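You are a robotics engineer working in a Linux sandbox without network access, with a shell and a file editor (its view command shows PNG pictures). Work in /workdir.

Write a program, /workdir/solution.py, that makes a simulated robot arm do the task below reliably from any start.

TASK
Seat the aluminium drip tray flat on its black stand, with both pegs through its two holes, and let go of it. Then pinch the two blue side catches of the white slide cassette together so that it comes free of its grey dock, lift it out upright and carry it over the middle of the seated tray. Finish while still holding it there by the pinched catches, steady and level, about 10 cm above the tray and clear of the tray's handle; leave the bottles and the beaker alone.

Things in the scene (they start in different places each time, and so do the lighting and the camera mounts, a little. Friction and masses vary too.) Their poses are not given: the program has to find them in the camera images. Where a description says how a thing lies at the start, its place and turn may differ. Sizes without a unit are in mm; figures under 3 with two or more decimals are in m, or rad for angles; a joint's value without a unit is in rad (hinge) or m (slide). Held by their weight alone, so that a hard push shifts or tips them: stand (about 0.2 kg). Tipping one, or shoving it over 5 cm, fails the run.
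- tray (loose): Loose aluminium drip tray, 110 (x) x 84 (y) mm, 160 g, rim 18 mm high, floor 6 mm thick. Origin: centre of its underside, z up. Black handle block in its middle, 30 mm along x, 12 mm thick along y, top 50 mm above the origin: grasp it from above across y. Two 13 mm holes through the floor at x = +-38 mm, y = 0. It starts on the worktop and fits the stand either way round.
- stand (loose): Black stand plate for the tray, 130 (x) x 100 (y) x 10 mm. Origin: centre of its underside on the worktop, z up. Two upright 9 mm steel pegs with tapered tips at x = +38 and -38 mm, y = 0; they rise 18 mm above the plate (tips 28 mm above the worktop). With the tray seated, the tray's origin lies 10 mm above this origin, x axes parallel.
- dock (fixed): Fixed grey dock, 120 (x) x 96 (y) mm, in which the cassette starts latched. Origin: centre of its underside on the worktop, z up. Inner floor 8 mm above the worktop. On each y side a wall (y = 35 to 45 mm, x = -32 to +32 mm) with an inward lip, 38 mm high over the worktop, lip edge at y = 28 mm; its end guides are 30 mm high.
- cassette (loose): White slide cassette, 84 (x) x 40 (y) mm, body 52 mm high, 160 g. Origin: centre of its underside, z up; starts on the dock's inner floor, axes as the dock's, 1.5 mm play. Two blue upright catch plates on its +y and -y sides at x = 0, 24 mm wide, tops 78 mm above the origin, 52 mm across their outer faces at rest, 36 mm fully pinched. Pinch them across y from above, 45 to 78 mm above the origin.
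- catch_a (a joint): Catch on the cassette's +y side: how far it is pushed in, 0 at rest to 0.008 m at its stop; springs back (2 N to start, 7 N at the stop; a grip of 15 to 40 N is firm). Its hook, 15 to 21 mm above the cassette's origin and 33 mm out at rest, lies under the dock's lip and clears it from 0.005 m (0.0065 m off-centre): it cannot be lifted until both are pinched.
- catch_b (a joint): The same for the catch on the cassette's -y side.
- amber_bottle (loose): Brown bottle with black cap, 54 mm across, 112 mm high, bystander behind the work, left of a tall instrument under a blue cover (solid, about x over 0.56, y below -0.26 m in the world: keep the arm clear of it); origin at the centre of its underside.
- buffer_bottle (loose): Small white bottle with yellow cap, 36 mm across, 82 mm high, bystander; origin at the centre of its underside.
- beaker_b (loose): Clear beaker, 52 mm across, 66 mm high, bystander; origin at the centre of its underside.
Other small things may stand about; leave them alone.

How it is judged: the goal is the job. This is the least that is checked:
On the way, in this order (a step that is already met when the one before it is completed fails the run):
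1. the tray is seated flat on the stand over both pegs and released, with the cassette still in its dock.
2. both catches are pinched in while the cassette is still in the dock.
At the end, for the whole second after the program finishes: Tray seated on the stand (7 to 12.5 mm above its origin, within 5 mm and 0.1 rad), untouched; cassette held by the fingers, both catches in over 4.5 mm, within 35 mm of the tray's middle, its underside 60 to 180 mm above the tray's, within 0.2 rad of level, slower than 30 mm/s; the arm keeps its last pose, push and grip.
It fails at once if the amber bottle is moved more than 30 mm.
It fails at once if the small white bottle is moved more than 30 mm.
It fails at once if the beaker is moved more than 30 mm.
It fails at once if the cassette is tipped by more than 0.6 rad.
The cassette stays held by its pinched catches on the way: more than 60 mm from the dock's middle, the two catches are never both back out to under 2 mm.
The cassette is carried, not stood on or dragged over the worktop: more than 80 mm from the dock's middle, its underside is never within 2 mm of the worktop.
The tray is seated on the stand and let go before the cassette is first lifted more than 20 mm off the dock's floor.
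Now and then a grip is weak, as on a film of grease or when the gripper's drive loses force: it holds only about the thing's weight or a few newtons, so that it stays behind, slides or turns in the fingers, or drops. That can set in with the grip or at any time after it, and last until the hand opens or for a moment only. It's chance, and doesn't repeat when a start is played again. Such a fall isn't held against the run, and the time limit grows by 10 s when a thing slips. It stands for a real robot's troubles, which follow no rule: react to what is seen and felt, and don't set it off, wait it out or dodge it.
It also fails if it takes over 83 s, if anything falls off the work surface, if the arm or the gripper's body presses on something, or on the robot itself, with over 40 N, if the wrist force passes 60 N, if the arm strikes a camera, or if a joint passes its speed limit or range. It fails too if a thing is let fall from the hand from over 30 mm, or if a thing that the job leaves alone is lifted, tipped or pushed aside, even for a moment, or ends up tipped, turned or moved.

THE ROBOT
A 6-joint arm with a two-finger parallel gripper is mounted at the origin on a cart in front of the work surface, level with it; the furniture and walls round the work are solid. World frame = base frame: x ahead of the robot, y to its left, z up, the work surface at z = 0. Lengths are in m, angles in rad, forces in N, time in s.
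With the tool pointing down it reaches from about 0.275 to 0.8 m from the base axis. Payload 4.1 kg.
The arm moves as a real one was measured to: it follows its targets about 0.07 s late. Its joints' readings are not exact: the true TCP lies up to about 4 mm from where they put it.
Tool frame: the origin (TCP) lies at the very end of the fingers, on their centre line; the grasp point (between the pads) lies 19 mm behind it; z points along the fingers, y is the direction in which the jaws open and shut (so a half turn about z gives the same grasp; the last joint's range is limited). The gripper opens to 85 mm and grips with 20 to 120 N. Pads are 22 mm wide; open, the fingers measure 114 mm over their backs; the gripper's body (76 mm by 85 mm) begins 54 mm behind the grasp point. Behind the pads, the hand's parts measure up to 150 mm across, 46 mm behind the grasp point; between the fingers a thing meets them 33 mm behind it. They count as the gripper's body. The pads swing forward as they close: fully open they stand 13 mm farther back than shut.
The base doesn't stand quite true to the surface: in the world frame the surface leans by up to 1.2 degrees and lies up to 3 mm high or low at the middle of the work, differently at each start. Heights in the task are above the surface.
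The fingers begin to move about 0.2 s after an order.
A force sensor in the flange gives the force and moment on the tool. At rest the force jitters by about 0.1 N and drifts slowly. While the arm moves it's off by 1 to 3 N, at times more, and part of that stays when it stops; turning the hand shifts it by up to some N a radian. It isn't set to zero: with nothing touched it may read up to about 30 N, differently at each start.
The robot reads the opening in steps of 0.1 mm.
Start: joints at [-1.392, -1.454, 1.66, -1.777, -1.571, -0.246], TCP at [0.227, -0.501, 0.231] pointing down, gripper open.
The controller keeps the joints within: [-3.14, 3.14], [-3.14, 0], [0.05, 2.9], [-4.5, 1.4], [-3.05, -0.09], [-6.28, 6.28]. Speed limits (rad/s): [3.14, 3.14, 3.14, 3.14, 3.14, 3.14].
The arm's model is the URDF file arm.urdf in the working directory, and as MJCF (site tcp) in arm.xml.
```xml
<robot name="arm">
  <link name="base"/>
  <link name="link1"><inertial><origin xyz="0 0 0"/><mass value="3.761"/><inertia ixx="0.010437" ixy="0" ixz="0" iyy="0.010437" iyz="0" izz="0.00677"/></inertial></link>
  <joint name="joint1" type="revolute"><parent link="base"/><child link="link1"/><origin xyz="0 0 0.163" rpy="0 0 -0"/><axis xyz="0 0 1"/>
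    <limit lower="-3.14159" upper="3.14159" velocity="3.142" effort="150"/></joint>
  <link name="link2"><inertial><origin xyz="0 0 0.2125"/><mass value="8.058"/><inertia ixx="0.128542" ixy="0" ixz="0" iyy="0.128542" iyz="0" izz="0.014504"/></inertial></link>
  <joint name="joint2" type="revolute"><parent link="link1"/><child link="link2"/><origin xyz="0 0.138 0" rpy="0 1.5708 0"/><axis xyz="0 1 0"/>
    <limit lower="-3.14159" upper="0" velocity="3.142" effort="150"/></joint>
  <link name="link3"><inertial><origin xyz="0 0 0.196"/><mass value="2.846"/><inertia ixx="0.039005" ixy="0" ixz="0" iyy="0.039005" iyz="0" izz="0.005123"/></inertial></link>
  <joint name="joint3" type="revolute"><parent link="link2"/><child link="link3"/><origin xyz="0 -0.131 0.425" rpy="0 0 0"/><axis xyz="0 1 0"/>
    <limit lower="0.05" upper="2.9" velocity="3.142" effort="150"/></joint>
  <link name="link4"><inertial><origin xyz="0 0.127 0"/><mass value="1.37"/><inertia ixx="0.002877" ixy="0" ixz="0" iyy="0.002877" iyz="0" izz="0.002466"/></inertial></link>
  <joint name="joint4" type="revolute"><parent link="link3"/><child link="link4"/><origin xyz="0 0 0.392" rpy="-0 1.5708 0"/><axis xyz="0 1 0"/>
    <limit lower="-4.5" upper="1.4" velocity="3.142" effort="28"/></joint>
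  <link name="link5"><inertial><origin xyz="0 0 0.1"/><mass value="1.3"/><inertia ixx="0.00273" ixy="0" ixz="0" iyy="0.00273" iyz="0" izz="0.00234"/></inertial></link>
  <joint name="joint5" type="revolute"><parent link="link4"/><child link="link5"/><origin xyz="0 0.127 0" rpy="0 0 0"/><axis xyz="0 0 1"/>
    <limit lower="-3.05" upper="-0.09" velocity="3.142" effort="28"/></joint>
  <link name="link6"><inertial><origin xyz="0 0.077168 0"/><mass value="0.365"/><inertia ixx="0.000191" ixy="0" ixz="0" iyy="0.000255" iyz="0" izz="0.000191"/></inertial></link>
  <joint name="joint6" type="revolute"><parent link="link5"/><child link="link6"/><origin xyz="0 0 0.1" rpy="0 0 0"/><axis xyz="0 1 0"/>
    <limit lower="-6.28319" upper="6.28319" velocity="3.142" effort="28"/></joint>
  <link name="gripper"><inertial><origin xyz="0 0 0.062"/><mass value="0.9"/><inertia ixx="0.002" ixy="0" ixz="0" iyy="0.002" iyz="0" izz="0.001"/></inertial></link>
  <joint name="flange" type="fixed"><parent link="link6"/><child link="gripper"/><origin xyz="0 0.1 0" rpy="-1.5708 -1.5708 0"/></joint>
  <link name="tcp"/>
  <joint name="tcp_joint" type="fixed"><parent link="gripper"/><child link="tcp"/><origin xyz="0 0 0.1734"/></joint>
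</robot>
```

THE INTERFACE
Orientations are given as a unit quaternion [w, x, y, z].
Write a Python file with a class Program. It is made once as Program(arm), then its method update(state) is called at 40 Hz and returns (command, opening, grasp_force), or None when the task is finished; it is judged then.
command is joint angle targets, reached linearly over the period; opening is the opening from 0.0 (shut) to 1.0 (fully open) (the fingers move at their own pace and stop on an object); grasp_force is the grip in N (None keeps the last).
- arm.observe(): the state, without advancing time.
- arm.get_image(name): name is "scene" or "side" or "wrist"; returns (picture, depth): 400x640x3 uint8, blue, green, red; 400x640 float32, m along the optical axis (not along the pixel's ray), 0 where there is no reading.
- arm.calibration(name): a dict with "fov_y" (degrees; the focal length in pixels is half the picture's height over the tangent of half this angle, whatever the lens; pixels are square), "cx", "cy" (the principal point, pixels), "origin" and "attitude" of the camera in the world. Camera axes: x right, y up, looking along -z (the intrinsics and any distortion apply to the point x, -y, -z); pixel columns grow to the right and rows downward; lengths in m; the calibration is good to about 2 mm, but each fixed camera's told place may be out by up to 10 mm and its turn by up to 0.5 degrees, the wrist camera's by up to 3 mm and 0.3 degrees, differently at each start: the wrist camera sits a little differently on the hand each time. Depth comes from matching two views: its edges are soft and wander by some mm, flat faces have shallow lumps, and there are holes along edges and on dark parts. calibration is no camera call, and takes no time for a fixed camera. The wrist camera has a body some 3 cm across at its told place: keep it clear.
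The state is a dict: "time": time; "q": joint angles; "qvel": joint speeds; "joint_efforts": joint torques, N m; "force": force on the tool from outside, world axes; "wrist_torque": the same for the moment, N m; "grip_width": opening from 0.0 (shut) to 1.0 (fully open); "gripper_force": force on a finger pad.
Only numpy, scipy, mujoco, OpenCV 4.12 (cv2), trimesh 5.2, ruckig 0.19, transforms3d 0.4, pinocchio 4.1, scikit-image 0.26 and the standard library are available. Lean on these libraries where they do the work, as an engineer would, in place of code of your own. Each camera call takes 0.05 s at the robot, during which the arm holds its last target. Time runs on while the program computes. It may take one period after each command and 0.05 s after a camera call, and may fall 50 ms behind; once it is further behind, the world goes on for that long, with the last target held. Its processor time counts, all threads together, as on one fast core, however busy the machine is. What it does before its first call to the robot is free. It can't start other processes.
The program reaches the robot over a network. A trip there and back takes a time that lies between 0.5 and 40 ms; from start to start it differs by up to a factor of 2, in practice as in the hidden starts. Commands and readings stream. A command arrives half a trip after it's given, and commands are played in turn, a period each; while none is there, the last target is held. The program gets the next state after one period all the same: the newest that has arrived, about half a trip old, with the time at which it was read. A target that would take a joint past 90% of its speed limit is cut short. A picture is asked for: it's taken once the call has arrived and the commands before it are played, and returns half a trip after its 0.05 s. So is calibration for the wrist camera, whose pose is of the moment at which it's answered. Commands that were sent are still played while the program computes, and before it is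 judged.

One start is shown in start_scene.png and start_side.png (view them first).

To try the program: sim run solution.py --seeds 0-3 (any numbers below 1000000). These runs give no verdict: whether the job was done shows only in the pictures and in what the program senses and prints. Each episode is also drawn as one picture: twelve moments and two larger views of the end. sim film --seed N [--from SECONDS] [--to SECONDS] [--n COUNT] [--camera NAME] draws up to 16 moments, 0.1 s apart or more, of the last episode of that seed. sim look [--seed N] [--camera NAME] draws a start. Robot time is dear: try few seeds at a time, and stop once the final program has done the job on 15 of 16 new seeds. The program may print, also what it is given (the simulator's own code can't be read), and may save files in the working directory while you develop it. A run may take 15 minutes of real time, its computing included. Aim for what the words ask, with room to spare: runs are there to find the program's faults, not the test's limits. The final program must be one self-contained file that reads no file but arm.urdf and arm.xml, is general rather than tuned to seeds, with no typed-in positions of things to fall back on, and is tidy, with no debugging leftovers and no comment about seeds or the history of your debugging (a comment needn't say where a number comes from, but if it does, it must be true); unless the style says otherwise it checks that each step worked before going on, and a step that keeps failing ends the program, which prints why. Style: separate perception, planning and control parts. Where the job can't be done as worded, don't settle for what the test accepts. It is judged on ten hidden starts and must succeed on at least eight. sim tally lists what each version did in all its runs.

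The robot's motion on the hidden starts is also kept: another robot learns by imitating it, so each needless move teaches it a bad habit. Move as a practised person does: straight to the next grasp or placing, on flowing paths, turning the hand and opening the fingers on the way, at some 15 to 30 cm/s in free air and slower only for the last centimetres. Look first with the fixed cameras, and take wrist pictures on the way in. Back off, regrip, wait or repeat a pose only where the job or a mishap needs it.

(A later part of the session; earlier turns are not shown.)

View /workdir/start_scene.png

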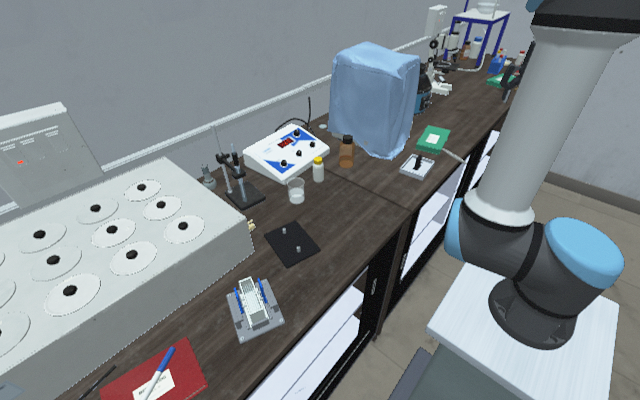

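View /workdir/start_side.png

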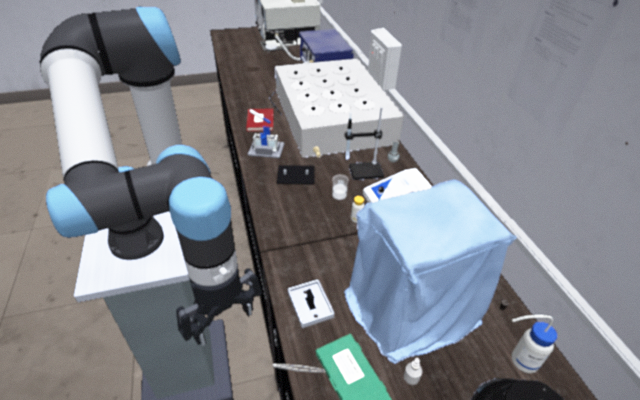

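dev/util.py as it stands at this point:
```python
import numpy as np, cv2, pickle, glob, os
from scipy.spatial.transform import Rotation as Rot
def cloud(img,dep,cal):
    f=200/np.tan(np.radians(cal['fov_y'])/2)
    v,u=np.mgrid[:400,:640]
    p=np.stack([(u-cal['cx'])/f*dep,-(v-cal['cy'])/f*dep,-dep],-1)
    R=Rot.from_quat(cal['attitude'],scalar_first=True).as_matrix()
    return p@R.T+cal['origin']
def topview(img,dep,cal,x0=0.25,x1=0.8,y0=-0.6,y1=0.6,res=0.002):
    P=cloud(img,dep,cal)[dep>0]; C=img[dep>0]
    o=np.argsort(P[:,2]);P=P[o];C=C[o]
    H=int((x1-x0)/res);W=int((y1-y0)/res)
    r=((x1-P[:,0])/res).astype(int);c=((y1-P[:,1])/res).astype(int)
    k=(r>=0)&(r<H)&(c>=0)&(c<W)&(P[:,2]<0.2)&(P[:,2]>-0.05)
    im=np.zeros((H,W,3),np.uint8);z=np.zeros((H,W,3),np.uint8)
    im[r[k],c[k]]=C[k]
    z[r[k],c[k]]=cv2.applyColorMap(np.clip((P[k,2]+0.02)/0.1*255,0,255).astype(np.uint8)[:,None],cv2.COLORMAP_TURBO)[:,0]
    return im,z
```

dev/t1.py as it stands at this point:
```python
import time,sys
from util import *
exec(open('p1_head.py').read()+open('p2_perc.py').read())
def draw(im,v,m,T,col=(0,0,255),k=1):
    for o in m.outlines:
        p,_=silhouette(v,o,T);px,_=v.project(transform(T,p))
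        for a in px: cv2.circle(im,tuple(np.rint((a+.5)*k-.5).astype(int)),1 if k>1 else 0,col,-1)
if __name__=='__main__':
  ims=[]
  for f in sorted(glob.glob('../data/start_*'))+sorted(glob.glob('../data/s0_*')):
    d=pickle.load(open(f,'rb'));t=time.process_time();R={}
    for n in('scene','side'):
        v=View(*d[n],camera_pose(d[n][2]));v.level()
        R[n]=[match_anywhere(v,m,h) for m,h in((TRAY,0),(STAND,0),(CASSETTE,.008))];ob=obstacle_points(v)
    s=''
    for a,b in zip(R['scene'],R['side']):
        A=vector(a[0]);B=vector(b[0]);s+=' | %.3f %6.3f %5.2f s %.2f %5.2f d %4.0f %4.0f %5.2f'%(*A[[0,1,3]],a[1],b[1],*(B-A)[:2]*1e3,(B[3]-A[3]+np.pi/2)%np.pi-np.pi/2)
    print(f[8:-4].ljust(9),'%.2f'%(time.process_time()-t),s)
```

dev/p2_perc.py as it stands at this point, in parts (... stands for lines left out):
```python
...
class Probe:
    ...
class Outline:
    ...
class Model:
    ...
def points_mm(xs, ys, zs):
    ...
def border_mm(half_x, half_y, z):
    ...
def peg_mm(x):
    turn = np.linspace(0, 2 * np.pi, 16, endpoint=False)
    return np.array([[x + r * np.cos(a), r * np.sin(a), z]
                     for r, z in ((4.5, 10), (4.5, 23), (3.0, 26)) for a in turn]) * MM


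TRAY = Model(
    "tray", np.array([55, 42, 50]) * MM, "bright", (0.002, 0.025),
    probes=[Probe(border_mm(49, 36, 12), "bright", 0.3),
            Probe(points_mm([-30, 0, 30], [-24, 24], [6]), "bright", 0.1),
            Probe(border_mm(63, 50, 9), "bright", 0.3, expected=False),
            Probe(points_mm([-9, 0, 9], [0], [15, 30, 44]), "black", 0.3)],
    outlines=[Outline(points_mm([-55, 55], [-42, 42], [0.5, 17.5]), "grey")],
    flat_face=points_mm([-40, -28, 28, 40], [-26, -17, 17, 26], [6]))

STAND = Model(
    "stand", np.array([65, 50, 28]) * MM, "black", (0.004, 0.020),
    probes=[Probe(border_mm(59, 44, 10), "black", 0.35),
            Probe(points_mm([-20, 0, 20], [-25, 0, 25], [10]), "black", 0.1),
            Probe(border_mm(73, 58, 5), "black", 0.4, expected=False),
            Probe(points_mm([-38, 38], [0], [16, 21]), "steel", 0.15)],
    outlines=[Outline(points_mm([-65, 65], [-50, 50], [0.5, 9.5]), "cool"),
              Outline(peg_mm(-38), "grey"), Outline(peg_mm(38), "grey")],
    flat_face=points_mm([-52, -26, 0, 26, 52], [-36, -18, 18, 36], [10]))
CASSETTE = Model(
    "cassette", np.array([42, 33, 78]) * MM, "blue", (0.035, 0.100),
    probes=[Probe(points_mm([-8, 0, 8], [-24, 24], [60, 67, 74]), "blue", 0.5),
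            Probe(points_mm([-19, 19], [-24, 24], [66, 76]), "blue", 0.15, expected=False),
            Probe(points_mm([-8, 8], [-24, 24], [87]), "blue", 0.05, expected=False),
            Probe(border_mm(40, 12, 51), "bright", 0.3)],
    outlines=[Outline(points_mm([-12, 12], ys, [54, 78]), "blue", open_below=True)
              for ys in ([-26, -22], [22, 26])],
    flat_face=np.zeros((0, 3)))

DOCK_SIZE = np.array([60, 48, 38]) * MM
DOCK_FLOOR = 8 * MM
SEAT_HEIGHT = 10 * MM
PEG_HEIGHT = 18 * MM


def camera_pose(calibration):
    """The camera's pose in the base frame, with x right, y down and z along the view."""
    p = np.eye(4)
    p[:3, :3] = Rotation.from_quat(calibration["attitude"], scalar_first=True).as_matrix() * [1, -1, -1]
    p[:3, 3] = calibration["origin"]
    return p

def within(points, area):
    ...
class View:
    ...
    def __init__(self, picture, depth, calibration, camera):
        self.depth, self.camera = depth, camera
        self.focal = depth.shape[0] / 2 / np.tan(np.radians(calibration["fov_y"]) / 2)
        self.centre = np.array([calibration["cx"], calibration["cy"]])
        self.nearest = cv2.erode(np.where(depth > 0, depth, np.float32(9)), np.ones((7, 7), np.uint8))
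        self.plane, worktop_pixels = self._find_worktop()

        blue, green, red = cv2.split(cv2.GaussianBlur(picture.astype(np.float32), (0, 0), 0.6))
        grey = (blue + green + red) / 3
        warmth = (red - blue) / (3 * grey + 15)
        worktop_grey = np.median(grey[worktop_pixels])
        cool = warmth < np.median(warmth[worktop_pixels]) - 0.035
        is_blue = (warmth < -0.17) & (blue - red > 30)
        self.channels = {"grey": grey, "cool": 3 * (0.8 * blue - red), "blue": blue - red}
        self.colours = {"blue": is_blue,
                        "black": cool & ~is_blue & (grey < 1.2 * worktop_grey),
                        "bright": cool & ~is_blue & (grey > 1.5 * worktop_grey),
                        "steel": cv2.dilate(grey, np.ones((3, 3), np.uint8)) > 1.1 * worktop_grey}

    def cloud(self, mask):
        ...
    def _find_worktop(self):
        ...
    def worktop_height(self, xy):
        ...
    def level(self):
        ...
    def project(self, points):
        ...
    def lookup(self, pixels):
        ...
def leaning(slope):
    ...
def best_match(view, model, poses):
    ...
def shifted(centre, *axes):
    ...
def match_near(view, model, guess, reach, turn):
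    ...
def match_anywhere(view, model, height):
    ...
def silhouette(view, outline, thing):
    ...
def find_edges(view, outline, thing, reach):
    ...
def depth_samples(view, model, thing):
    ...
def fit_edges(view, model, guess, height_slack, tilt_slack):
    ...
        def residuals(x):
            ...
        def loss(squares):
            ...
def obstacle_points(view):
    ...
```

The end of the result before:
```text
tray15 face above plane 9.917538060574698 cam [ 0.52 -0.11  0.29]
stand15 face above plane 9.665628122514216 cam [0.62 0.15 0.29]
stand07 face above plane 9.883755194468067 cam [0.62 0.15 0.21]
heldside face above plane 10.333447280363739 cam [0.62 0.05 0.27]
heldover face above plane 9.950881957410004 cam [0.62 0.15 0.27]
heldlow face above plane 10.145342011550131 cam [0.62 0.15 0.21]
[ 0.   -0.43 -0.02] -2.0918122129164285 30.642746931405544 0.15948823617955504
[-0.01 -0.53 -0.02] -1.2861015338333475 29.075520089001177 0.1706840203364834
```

```bash
cd /workdir/dev; python - <<'E'
s=open('p2_perc.py').read()
s=s.replace('[0.5, 17.5]), "grey")]','[0.5, 17.5]), "light")]')
s=s.replace('points_mm([-65, 65], [-50, 50], [0.5, 9.5])','points_mm([-64.6, 64.6], [-49.6, 49.6], [1, 9])')
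s=s.replace('''self.channels = {"grey": grey, "cool": 3 * (0.8 * blue - red), "blue": blue - red}''','''self.channels = {"grey": grey, "light": np.minimum(grey, 2 * worktop_grey),
                         "cool": 3 * (0.8 * blue - red), "blue": blue - red}''')
s+='''def locate(views, model, height):
    """The best pose of a thing among several views, or None."""
    found = []
    for view in views:
        guess, score = match_anywhere(view, model, height)
        if score > MIN_SCORE:
            fitted, share = fit_edges(view, model, guess, 0.0005, 0.002)
            found.append((score + 0.3 * share, fitted))
    return max(found, key=lambda item: item[0])[1] if found else None


def measure(view, model, guess, height_slack=0.002, tilt_slack=0.004):
    """The exact pose of a thing that lies near a guess in a wrist view, or None."""
    for reach, turn in ((0.021, 0.2), (0.042, np.pi / 2)):
        matched, _ = match_near(view, model, guess, reach, turn)
        fitted, share = fit_edges(view, model, matched, height_slack, tilt_slack)
        if share > MIN_SHARE:
            return fitted
    return None


def resting(view, thing, height=0.0):
    """A thing's pose put level, at a height over the worktop as the view sees it."""
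    x, y, _, yaw, _, _ = vector(thing)
    return pose(x, y, view.worktop_height(np.array([x, y])) + height, yaw)


def measure_held(view, model, hand, grip):
    """Where a thing is in the hand, allowing for it to have slid or turned, or None."""
    pivots = pose_array(grid([0], [0], steps(0.004, 0.004)[:2].tolist() + [-0.01, -0.017, -0.024], [0],
                             steps(0.6, 0.1), [0]))
    slid, _ = best_match(view, model, hand @ pivots @ grip)
    for guess in (hand @ grip, slid):
        fitted, share = fit_edges(view, model, guess, 0.01, 0.1)
        if share > MIN_SHARE:
            return between(hand, fitted)
    return None


class Scene:
    """Where the three things and the clutter are."""

    def __init__(self, views):
        for view in views:
            view.level()
        stands = [locate([view], STAND, 0) for view in views]
        if all(s is not None for s in stands) and np.linalg.norm(stands[0][:2, 3] - stands[1][:2, 3]) < 0.04:
            middle = np.mean([s[:2, 3] for s in stands], axis=0)
            for view, stand in zip(views, stands):
                view.camera[:2, 3] += middle - stand[:2, 3]
        self.poses = {}
        for model, height in ((TRAY, 0), (STAND, 0), (CASSETTE, DOCK_FLOOR)):
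            self.poses[model.name] = locate(views, model, height)
            if self.poses[model.name] is None:
                raise StepFailed(f"the fixed cameras do not show the {model.name}")
        self.poses["dock"] = self.poses["cassette"] @ pose(z=-DOCK_FLOOR)
        self.clutter = np.vstack([obstacle_points(view) for view in views])
        for name, thing in self.poses.items():
            local = transform(np.linalg.inv(thing), self.clutter)
            self.clutter = self.clutter[np.any(np.abs(local) > SIZES[name] + 0.018, axis=1)]

    def shift(self, offset):
        """Move everything by the fixed cameras' error."""
        self.clutter = self.clutter + offset
        self.poses = {name: pose(*offset) @ thing for name, thing in self.poses.items()}

    def obstacles(self, *ignored):
        """The clutter and the tops of the things, as points."""
        span = np.linspace(-1, 1, 7)
        tops = [transform(thing, grid(span, span, [1]) * SIZES[name])
                for name, thing in self.poses.items() if name not in ignored]
        return np.vstack([self.clutter] + tops)


'''
s=s.replace('''DOCK_SIZE = np.array([60, 48, 38]) * MM
''','''SIZES = {"dock": np.array([60, 48, 38]) * MM, **{m.name: m.half_size for m in (TRAY, STAND, CASSETTE)}}
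''').replace('''PEG_HEIGHT = 18 * MM
''','''PEG_HEIGHT = 18 * MM
MIN_SCORE = 0.5  # of the probes, for a thing to count as found
MIN_SHARE = 0.75  # of the outline, for a thing to count as measured
''')
open('p2_perc.py','w').write(s)
E
cat > p3_plan.py <<'E'
# ----------------------------------------------------------------------------------------------
# Planning
# ----------------------------------------------------------------------------------------------

# Upright prisms round the hand: centre x, half length, half width, corner radius, underside.
HAND = np.array([[0, 14, 48, 0, 0],  # fingers
                 [0, 20, 75, 0, 45],  # finger links
                 [0, 10, 10, 33, 70],  # gripper body
                 [72, 0, 0, 20, 125],  # wrist camera
                 [0, 0, 0, 56, 200]]) * MM  # wrist
SIDE_ROOM = 0.03
HEAD_ROOM = 0.025
TRAVEL_SPEED = 0.27


@dataclass
class Grasp:
    """How a thing is taken."""
    model: Model
    height: float  # of the TCP above the thing's origin
    opening: float  # on the way in
    width: float  # when held
    force: float
    exit_height: float  # of the straight lift that frees the thing

    @property
    def load(self):
        """The hand's prisms with the thing held."""
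        return np.vstack([HAND, [0, *self.model.half_size[:2], 0, -self.height]])


TRAY_GRASP = Grasp(TRAY, 22 * MM, 42 * MM, 12 * MM, 30.0, 0.025)
CASSETTE_GRASP = Grasp(CASSETTE, 49 * MM, 72 * MM, 36 * MM, 35.0, 0.065)

# The tray is brought in short of the stand, so that the wrist camera sees a peg past its end.
STAND_VIEWPOINT = pose(x=-0.035, z=SEAT_HEIGHT + PEG_HEIGHT + 0.028 + TRAY_GRASP.height)
SHOW_HEIGHT = 0.105  # of the cassette's underside over the tray's


def prism_gaps(hands, prisms, points):
    """Sideways distances [hand, prism, point], and the TCP heights [prism, point] that pass over."""
    offset = points[None, :, :2] - hands[:, None, :2]
    cos, sin = np.cos(hands[:, 3:4]), np.sin(hands[:, 3:4])
    x = (offset[..., 0] * cos + offset[..., 1] * sin)[:, None]
    y = (offset[..., 1] * cos - offset[..., 0] * sin)[:, None]
    centre, length, width, radius, underside = prisms.T[..., None]
    gaps = np.hypot(np.maximum(np.abs(x - centre) - length, 0), np.maximum(np.abs(y) - width, 0)) - radius
    return gaps, points[:, 2] - underside


def side_room(hand, prisms, points):
    """The sideways distance from the hand to whatever it is not well above."""
    gaps, over = prism_gaps(hand[None], prisms, points)
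    return np.min(gaps[0], where=over + 0.01 > hand[2], initial=1.0)


def choose_turns(start_yaw, stops):
    """Give each stop's pose a half turn or none, for the least turning that leaves the hand room.

    A stop is (thing's pose, hand poses relative to it, prisms, obstacles).
    """
    options = []
    for thing, hands, prisms, points in stops:
        turned = (thing, thing @ pose(yaw=np.pi))
        rooms = [min(side_room(vector(t @ hand), prisms, points) for hand in hands) for t in turned]
        options.append([(t, vector(t)[3], 400 * max(0.02 - room, 0)) for t, room in zip(turned, rooms)])

    def cost(choice):
        yaws = np.unwrap([start_yaw] + [yaw for _, yaw, _ in choice])
        return np.abs(np.diff(yaws)).sum() + sum(penalty for _, _, penalty in choice)

    return [thing for thing, _, _ in min(product(*options), key=cost)]


def choose_heading(position, yaw, prisms, points):
    """The hand pose at a position whose yaw is nearest the given one and leaves the hand room."""
    hands = [np.array([*position, yaw + turn, 0, 0]) for turn in steps(np.pi, np.pi / 12)]
    return min(hands, key=lambda h: abs(h[3] - yaw) + 400 * max(0.02 - side_room(h, prisms, points), 0))


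def raised_clear(hand, prisms, points):
    """The hand pose, raised if need be over anything low that is in its way."""
    gaps, over = prism_gaps(hand[None], prisms, points)
    needed = np.max(over, where=(gaps[0] < 0.008) & (over < hand[2] + 0.08), initial=0) + 0.015
    return np.array([*hand[:2], max(hand[2], needed), *hand[3:]])


def route(start, goal, prisms, points):
    """Waypoints of the shortest path that is drawn taut over the obstacles, straight or bowed."""
    low, high = np.minimum(start, goal) - 0.2, np.maximum(start, goal) + 0.2
    points = points[within(points, (low[:2], high[:2]))]
    share = np.linspace(0, 1, 21)
    length = np.linalg.norm(goal[:2] - start[:2])
    room = np.minimum.reduce([np.full(len(share), SIDE_ROOM),
                              side_room(start, prisms, points) - 0.003 + 0.15 * length * share,
                              side_room(goal, prisms, points) - 0.003 + 0.15 * length * (1 - share)])
    paths = []
    for bow in (0, 0.25, 0.5):
        path = start + np.outer(share, goal - start)
        path[:, 0] -= bow * abs(goal[0] - start[0]) * 2 * share * (1 - share)
        gaps, over = prism_gaps(path, prisms, points)
        floor = np.max(np.where(gaps < room[:, None, None], over, 0), axis=(1, 2), initial=0) + HEAD_ROOM
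        path[1:-1, 2] = np.maximum(path[1:-1, 2], floor[1:-1])
        profile = np.vstack([np.column_stack([share, path[:, 2]]), [[0, -1], [1, -1]]])
        corners = np.sort(ConvexHull(profile).vertices)[:-2]
        path[:, 2] = np.interp(share, share[corners], path[corners, 2])
        paths.append(path)
    return min(paths, key=lambda p: np.linalg.norm(np.diff(p[:, :3], axis=0), axis=1).sum())[1:]


E
cat > p4_ctrl.py <<'E'
# ----------------------------------------------------------------------------------------------
# Control
# ----------------------------------------------------------------------------------------------

FULL_OPENING = 85 * MM
TURN_SPEED = 1.4
EXPOSURE = 0.05
FORCE_LIMIT = 30.0
HAND_TO_TOOL = pose(roll=np.pi)


class Kinematics:
    """Joint angles to hand poses and back."""

    def __init__(self):
        self.model = mujoco.MjModel.from_xml_path("arm.xml")
        self.data = mujoco.MjData(self.model)
        self.site = self.model.site("tcp").id
        self.work = np.eye(4)  # the work frame in the base frame

    def _tool(self, q):
        self.data.qpos[:] = q
        mujoco.mj_kinematics(self.model, self.data)
        tool = np.eye(4)
        tool[:3, :3] = self.data.site_xmat[self.site].reshape(3, 3)
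        tool[:3, 3] = self.data.site_xpos[self.site]
        return tool

    def hand(self, q):
        return between(self.work, self._tool(q)) @ HAND_TO_TOOL

    def joints(self, hand, q):
        """The joint angles near q that give a hand pose."""
        goal = self.work @ hand @ HAND_TO_TOOL
        jacobian = np.zeros((6, 6))
        for _ in range(10):
            tool = self._tool(q)
            error = np.concatenate([goal[:3, 3] - tool[:3, 3],
                                    Rotation.from_matrix(goal[:3, :3] @ tool[:3, :3].T).as_rotvec()])
            if np.abs(error).max() < 1e-6:
                if np.all((q > self.model.jnt_range[:, 0]) & (q < self.model.jnt_range[:, 1])):
                    return q
                break
            mujoco.mj_comPos(self.model, self.data)
            mujoco.mj_jacSite(self.model, self.data, jacobian[:3], jacobian[3:], self.site)
            q = q + np.linalg.solve(jacobian, error)
        raise StepFailed("the path leaves the arm's reach")


class Robot:
    """Streams a smoothed path to the arm and reads its sensors.

    Waypoints are joined by straight lines and queued as one setpoint per period. A moving
    average over the setpoints rounds the corners, the starts and the stops. The methods that
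    take time are generators that yield one command per period.
    """

    def __init__(self, arm, kinematics):
        self.arm, self.kinematics = arm, kinematics
        self.state = arm.observe()
        self.q = np.array(self.state["q"])
        self.wrist_calibration = arm.calibration("wrist")
        self.camera_in_hand = between(kinematics.hand(self.q), camera_pose(self.wrist_calibration))
        self.weights = windows.hann(17)[1:-1] / windows.hann(17).sum()
        self.queue, self.recent = deque(), deque(maxlen=len(self.weights))
        self.forces = deque([self.state["force"]], maxlen=6)
        self.force_zero = np.array(self.state["force"])
        self.opening, self.grip_force = FULL_OPENING, None
        self.watch = None  # called every period; may raise

    def set_work_frame(self, work):
        self.kinematics.work = work
        self.recent.extend([vector(self.hand)] * self.recent.maxlen)

    def sense(self, state):
        self.state = state
        self.forces.append(state["force"])

    @property
    def hand(self):
        return self.kinematics.hand(self.state["q"])

    @property
    def width(self):
        return self.state["grip_width"] * FULL_OPENING

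    @property
    def force(self):
        """The force on the hand since it was last zeroed, in the work frame."""
        return (np.mean(list(self.forces)[-2:], axis=0) - self.force_zero) @ self.kinematics.work[:3, :3]

    @property
    def path_end(self):
        return np.array(self.queue[-1] if self.queue else self.recent[-1])

    def zero_force(self):
        self.force_zero = np.mean(self.forces, axis=0)

    def fixed_view(self, name):
        calibration = self.arm.calibration(name)
        camera = between(self.kinematics.work, camera_pose(calibration))
        return View(*self.arm.get_image(name), calibration, camera)

    def wrist_view(self):
        """A wrist picture, and the hand's pose when it was taken."""
        before = self.arm.observe()
        picture, depth = self.arm.get_image("wrist")
        after = self.arm.observe()
        share = np.clip(1 - EXPOSURE / max(after["time"] - before["time"], EXPOSURE), 0, 1)
        hand = self.kinematics.hand(before["q"] + share * (after["q"] - before["q"]))
        return View(picture, depth, self.wrist_calibration, hand @ self.camera_in_hand), hand

    def add(self, waypoints, speed):
        """Queue straight moves through waypoints (x, y, z, yaw, pitch, roll)."""
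        path = np.vstack([self.path_end, waypoints])
        legs = np.diff(path, axis=0)
        durations = np.maximum(np.linalg.norm(legs[:, :3], axis=1) / speed,
                               np.linalg.norm(legs[:, 3:], axis=1) / TURN_SPEED)
        times = np.concatenate([[0], np.cumsum(durations + 1e-6)])
        ticks = np.linspace(0, times[-1], max(round(times[-1] / PERIOD), 1) + 1)[1:]
        self.queue.extend(np.column_stack([np.interp(ticks, times, axis) for axis in path.T]))

    def add_pose(self, hand, speed):
        self.add(vector(hand, self.path_end[3]), speed)

    def add_rise(self, height, speed):
        self.add(self.path_end + [0, 0, height, 0, 0, 0], speed)

    def halt(self):
        """Drop the path and stay where the hand is."""
        self.queue.clear()
        self.recent.extend([vector(self.hand, self.recent[-1][3])] * self.recent.maxlen)

    def brake(self):
        """Drop the path and come to a smooth stop."""
        self.queue.clear()

    def tick(self):
        if np.linalg.norm(self.force) > FORCE_LIMIT:
            raise StepFailed("the hand ran into something")
        if self.watch:
            self.watch()
        self.recent.append(self.queue.popleft() if self.queue else self.recent[-1])
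        self.q = self.kinematics.joints(pose(*self.weights @ np.array(self.recent)), self.q)
        yield self.q, self.opening / FULL_OPENING, self.grip_force

    def wait(self, seconds, until=lambda: False):
        """Go on for some time or until a condition holds; return whether it did."""
        for _ in range(round(seconds / PERIOD)):
            if until():
                return True
            yield from self.tick()
        return False

    def follow(self, until=lambda: False):
        """Use up the queue; the hand is then still moving, so that the next path flows on."""
        return (yield from self.wait(len(self.queue) * PERIOD, until))

    def finish(self, until=lambda: False):
        """Use up the queue and come to rest."""
        return (yield from self.wait((len(self.queue) + self.recent.maxlen + 2) * PERIOD, until))

    def close(self, force):
        """Shut the fingers until they stop."""
        self.opening, self.grip_force = 0.0, force
        start, widths = self.width, deque(maxlen=4)

        def stopped():
            widths.append(self.width)
            return self.width < start - 2 * MM and np.ptp(widths) < 0.25 * MM

        yield from self.wait(1.5, stopped)

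    def release(self, opening):
        """Open the fingers until they are off the thing."""
        self.watch, self.opening = None, opening
        start = self.width
        if not (yield from self.wait(1.5, lambda: self.width > min(start + 0.012, opening - 2 * MM))):
            raise StepFailed("the fingers do not open")

    def relax(self, direction, threshold):
        """Give way along a direction until the force along it is small."""
        for _ in range(40):
            push = self.force @ direction
            if abs(push) < threshold:
                return
            self.queue.append(self.path_end + np.append(np.sign(push) * 0.1 * MM * direction, [0, 0, 0]))
            yield from self.tick()


E
cat > p5_job.py <<'E'
# ----------------------------------------------------------------------------------------------
# The job
# ----------------------------------------------------------------------------------------------

ATTEMPTS = 4
LOOK_SPEED = 0.07
LOOK_RUN = 0.022  # the straight descent during which a wrist picture is taken


class Job:
    def __init__(self, robot):
        self.robot = robot
        self.scene = None
        self.scene_corrected = False

    def run(self):
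        self.survey()
        yield from self.seat_tray()
        yield from self.show_cassette()

    def survey(self):
        views = [self.robot.fixed_view(name) for name in ("scene", "side")]
        self.robot.set_work_frame(leaning(np.mean([view.plane[:2] for view in views], axis=0)))
        self.scene = Scene(views)

    def plan_turns(self, *names):
        """Decide which way round the hand comes to each of the named things."""
        scene = self.scene
        stops = {"tray": ([pose(z=TRAY_GRASP.height)], HAND, scene.obstacles("tray", "stand")),
                 "stand": ([pose(z=SEAT_HEIGHT + TRAY_GRASP.height)], HAND, scene.obstacles("tray", "stand")),
                 "cassette": ([pose(z=CASSETTE_GRASP.height)], HAND, scene.obstacles("cassette", "dock"))}
        turned = choose_turns(self.robot.path_end[3], [(scene.poses[n], *stops[n]) for n in names])
        scene.poses.update(zip(names, turned))

    def travel(self, goal, prisms, obstacles):
        start = self.robot.path_end
        self.robot.add(route(start, goal, prisms, obstacles), TRAVEL_SPEED)

    def arrive(self, viewpoint, prisms, obstacles):
        """Queue a path that ends in a slow descent to a viewpoint."""
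        goal = raised_clear(vector(viewpoint, self.robot.path_end[3]), prisms, obstacles)
        self.travel(goal + [0, 0, LOOK_RUN, 0, 0, 0], prisms, obstacles)
        self.robot.add(goal, LOOK_SPEED)

    def pick(self, grasp, rest_height):
        robot, scene, model = self.robot, self.scene, grasp.model
        top = model.half_size[2]
        self.arrive(scene.poses[model.name] @ pose(z=top + 0.035), HAND, scene.obstacles(model.name))
        yield from robot.wait(0.3)
        robot.opening = grasp.opening
        yield from robot.follow()
        view, _ = robot.wrist_view()
        thing = measure(view, model, resting(view, scene.poses[model.name], rest_height))
        if thing is None:
            raise StepFailed("not seen")
        print(model.name, (vector(between(scene.poses[model.name], thing)) * 1e3).round(1), vector(thing).round(3), view.plane.round(4))
        if not self.scene_corrected:
            scene.shift(thing[:3, 3] - scene.poses[model.name][:3, 3])
            self.scene_corrected = True
        scene.poses[model.name] = thing
        robot.zero_force()
        robot.add_pose(thing @ pose(z=top + 0.015), 0.10)
        robot.add_pose(thing @ pose(z=grasp.height), 0.09)
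        yield from robot.follow()
        yield from robot.wait(0.15)
        yield from robot.close(grasp.force)
        print(robot.state["time"], "closed", robot.width, robot.force)
        yield from robot.relax(thing[:3, 1], 6.0)
        return between(robot.hand, thing)

    def seat_tray(self):
        robot, scene = self.robot, self.scene
        self.plan_turns("tray", "stand", "cassette")
        grip = yield from self.pick(TRAY_GRASP, 0.0)
        robot.add_rise(TRAY_GRASP.exit_height, 0.15)
        self.arrive(scene.poses["stand"] @ STAND_VIEWPOINT, TRAY_GRASP.load, scene.obstacles("tray"))
        yield from robot.follow()
        view, hand = robot.wrist_view()
        grip = measure_held(view, TRAY, hand, grip)
        stand = measure(view, STAND, resting(view, scene.poses["stand"]))
        print("grip", (vector(grip) * 1e3).round(1), "stand", (vector(between(scene.poses["stand"], stand)) * 1e3).round(1))
        scene.poses["stand"] = stand
        robot.camera_in_hand = pose(y=-grip[1, 3]) @ robot.camera_in_hand
        def hand_at(height):
            return stand @ pose(z=SEAT_HEIGHT + height) @ np.linalg.inv(grip)
        robot.add_pose(hand_at(PEG_HEIGHT + 0.010), 0.10)
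        yield from robot.follow()
        robot.add_pose(hand_at(0.003), 0.035)
        robot.add_pose(hand_at(-0.004), 0.012)
        yield from robot.wait(0.3)
        robot.zero_force()
        touched = yield from robot.finish(lambda: robot.force[2] > 5)
        robot.halt()
        print(robot.state["time"], "touch", touched, (vector(between(hand_at(0), robot.hand)) * 1e3).round(1), robot.force)
        yield from robot.release(TRAY_GRASP.opening)
        view, hand = robot.wrist_view()
        tray, share = fit_edges(view, TRAY, stand @ pose(z=SEAT_HEIGHT), 0.01, 0.1)
        print("seated", (vector(between(stand, tray)) * 1e3).round(1), share)
        scene.poses["tray"] = tray
        robot.add_rise(0.045, 0.18)

    def show_cassette(self):
        robot, scene = self.robot, self.scene
        self.plan_turns("cassette")
        grip = yield from self.pick(CASSETTE_GRASP, DOCK_FLOOR)
        robot.add_rise(0.012, 0.04)
        robot.add_rise(CASSETTE_GRASP.exit_height - 0.012, 0.12)
        obstacles = scene.obstacles("cassette")
        goal = choose_heading(scene.poses["tray"][:3, 3] + [0, 0, SHOW_HEIGHT + CASSETTE_GRASP.height],
                              robot.path_end[3], CASSETTE_GRASP.load, obstacles)
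        self.travel(goal, CASSETTE_GRASP.load, obstacles)
        yield from robot.finish()
        view, hand = robot.wrist_view()
        print("end", robot.width)


class Program:
    def __init__(self, arm):
        kinematics = Kinematics()
        self.robot = Robot(arm, kinematics)
        self.commands = Job(self.robot).run()

    def update(self, state):
        self.robot.sense(state)
        try:
            return next(self.commands, None)
        except StepFailed as reason:
            print(f"Stopped: {reason}.")
            return None
E
cat > logwrap.py <<'E'


import pickle as _pk
_P=Program
class Program(_P):
    def __init__(s,arm):
        s.log=[];s.shots=[];s.key='%05d'%int(arm.calibration('scene')['origin'][0]*1e6%1e5);print('key',s.key)
        class A:
            observe=staticmethod(arm.observe);calibration=staticmethod(arm.calibration)
            @staticmethod
            def get_image(n):
                r=arm.get_image(n);st=arm.observe()
                s.shots.append(dict(name=n,im=r,st=st,cal=s.robot.wrist_calibration if n=='wrist' else arm.calibration(n),cih=s.robot.camera_in_hand.copy(),work=s.robot.kinematics.work.copy()));return r
        super().__init__(A)
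        w=s.robot.wrist_view
        def wv(*a):
            v,h=w(*a);s.shots[-1].update(hand=h,camera=v.camera.copy());return v,h
        s.robot.wrist_view=wv
    def update(s,st):
        r=None
        try: r=super().update(st);return r
        finally:
            s.log.append((st,r))
            if r is None:_pk.dump((s.log,s.shots),open('/workdir/data/run_%s.pkl'%s.key,'wb'))
E
cat > build.sh <<'E'
cd /workdir/dev; cat p1_head.py p2_perc.py p3_plan.py p4_ctrl.py p5_job.py > ../solution.py; cat ../solution.py logwrap.py > logged.py
E
sh build.sh; cd ..; sim run dev/logged.py --seeds 0-1
```

```text
seed 0: ran (14.23 s, 0.38 s of it while the program computed)
  peaks (forces smoothed over 0.04 s; joint_speed as a share of its limit): {'wrist_N': 25.53, 'joint_speed': 0.61}
  printed:
    key 08574
    tray [ 1.   6.8  4.6 11.4 -0.   0.8] [ 0.462  0.252  0.005 -0.658 -0.     0.001] [0.0069 0.001  0.005 ]
    5.1083 closed 0.011370491803278688 [ 0.27909088 -1.14803723  2.60816204]
    grip [  0.4  -1.1 -22.2   3.4   0.1  -2. ] stand [ 0.5 -2.6  1.6 10.  -0.8  0.3]
    8.0167 touch True [ 0.1 -0.  -0.6  0.  -0.3 -0.2] [-1.64789999  0.88272665  9.7085838 ]
    seated [ 0.2  0.9  9.5  0.9  0.9 -3.7] 1.0
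    cassette [ 0.8  3.3 -0.3 23.   0.   0. ] [ 0.544 -0.045  0.012 -0.477  0.     0.   ] [ 0.0072 -0.0001  0.0065]
    11.0917 closed 0.031031967213114756 [-4.87896054  2.02459295 20.11069644]
    end 0.0300844262295082
seed 1: ran (15.62 s, 0.33 s of it while the program computed)
  peaks (forces smoothed over 0.04 s; joint_speed as a share of its limit): {'wrist_N': 25.94, 'joint_speed': 0.38}
  printed:
    key 36184
    tray [-4.5 -2.   2.7  3.8 -3.2 -0.4] [ 0.446  0.247  0.003 -2.36  -0.003 -0.   ] [-0.0013  0.0009  0.0026]
    5.025 closed 0.011370491803278688 [ 0.28177505 -0.98471132  2.50305438]
    grip [  0.7   1.8 -21.7   1.8   8.1   4.5] stand [ 1.6  7.2  1.   7.8 -0.5  0.8]
    9.0833 touch True [-0.1  0.  -0.1  0.   0.2  0.2] [-0.26200457 -0.07569141  5.52817857]
    seated [-0.4 -1.7 10.   1.4  6.1 -3.7] 0.9893617021276596
    cassette [ 0.9  1.5 -1.1  4.1  0.   0. ] [ 0.505 -0.026  0.01  -2.688  0.     0.   ] [-0.0007 -0.0008  0.0028]
    12.3 closed 0.03115040983606557 [-3.90603747  0.84011434 22.10992908]
    end 0.0300844262295082
seed 0 drawn, picture: /workdir/pics/film_27_0.png
seed 1 drawn, picture: /workdir/pics/film_27_1.png
2 run
```

View /workdir/pics/film_27_0.png

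```bash
cd /workdir/dev; cat > show.py <<'E'
import sys
from util import *
sys.path.insert(0,'..');os.chdir('..')
from solution import *
np.set_printoptions(suppress=True,precision=1,linewidth=200)
K=Kinematics()
def load(k): return pickle.load(open(f'data/run_{k}.pkl','rb'))
def mkview(s): return View(*s['im'],s['cal'],s['camera'])
if __name__=='__main__':
    log,shots=load(sys.argv[1]);ims=[s['im'][0] for s in shots if s['name']=='wrist'];ims+=[0*ims[0]]*(-len(ims)%3)
    cv2.imwrite('pics/w.png',np.vstack([np.hstack(ims[i:i+3]) for i in range(0,len(ims),3)]))
    a=list(map(float,sys.argv[2:]))
    for st,r in log:
        if any(x<st['time']<y for x,y in zip(a[::2],a[1::2])) and r: print('%.3f'%st['time'],K.hand(st['q'])[:3,3]*1e3,K.hand(r[0])[:3,3]*1e3,'w %.1f %.0f g %.1f'%(st['grip_width']*85,r[1]*85,st['gripper_force']),st['force']-log[0][0]['force'])
E
python show.py 08574 4.6 5.4 7.8 8.5 10.5 11.9
```

View /workdir/pics/w.png

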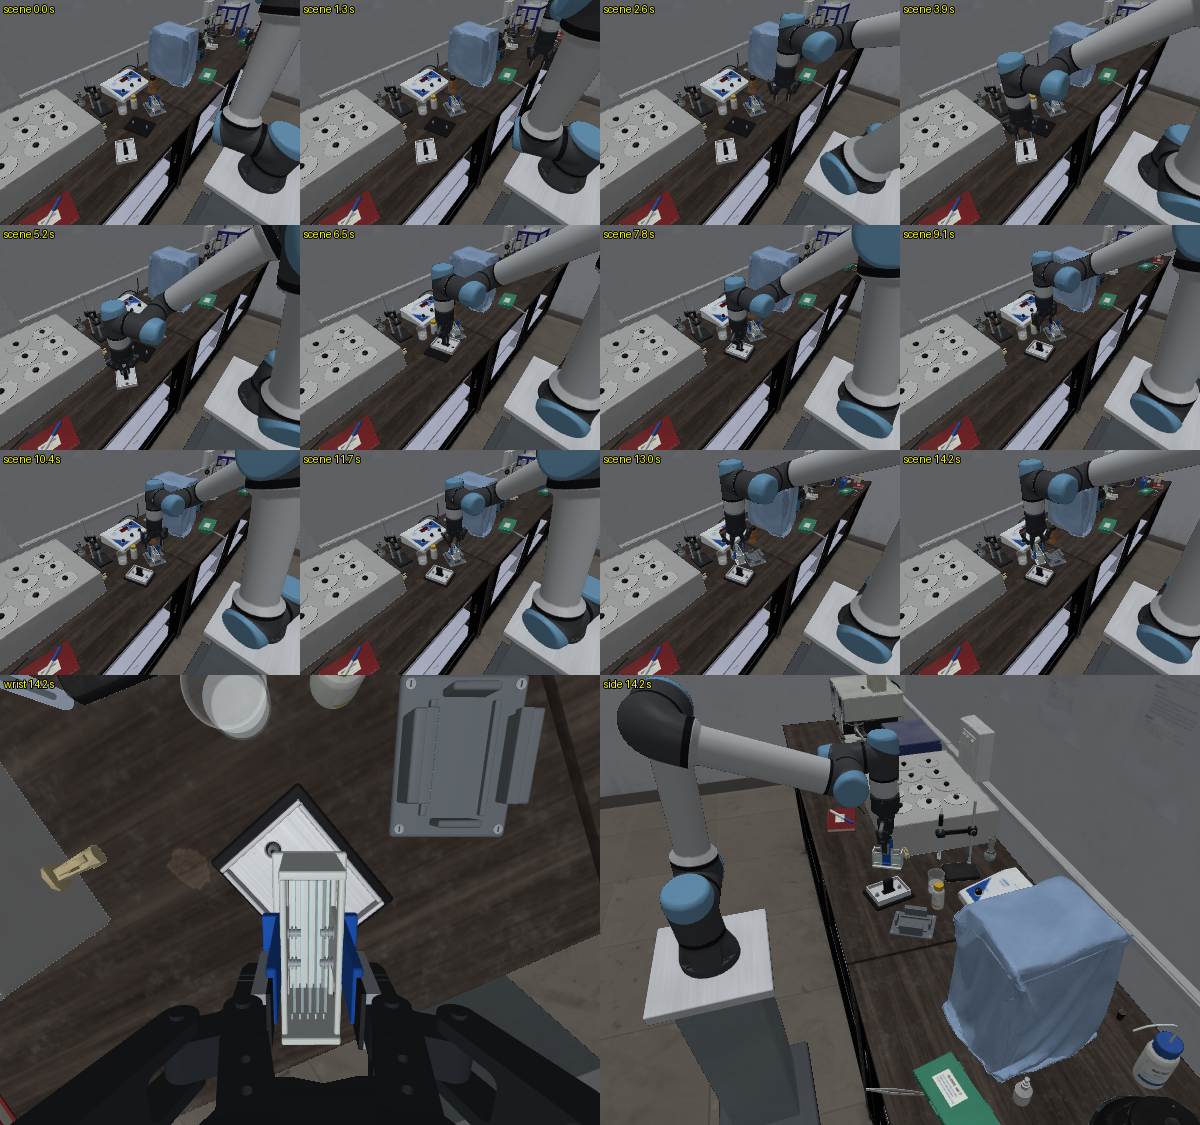

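```text
Traceback (most recent call last):
  File "/workdir/dev/show.py", line 4, in <module>
    from solution import *
ModuleNotFoundError: No module named 'solution'
```

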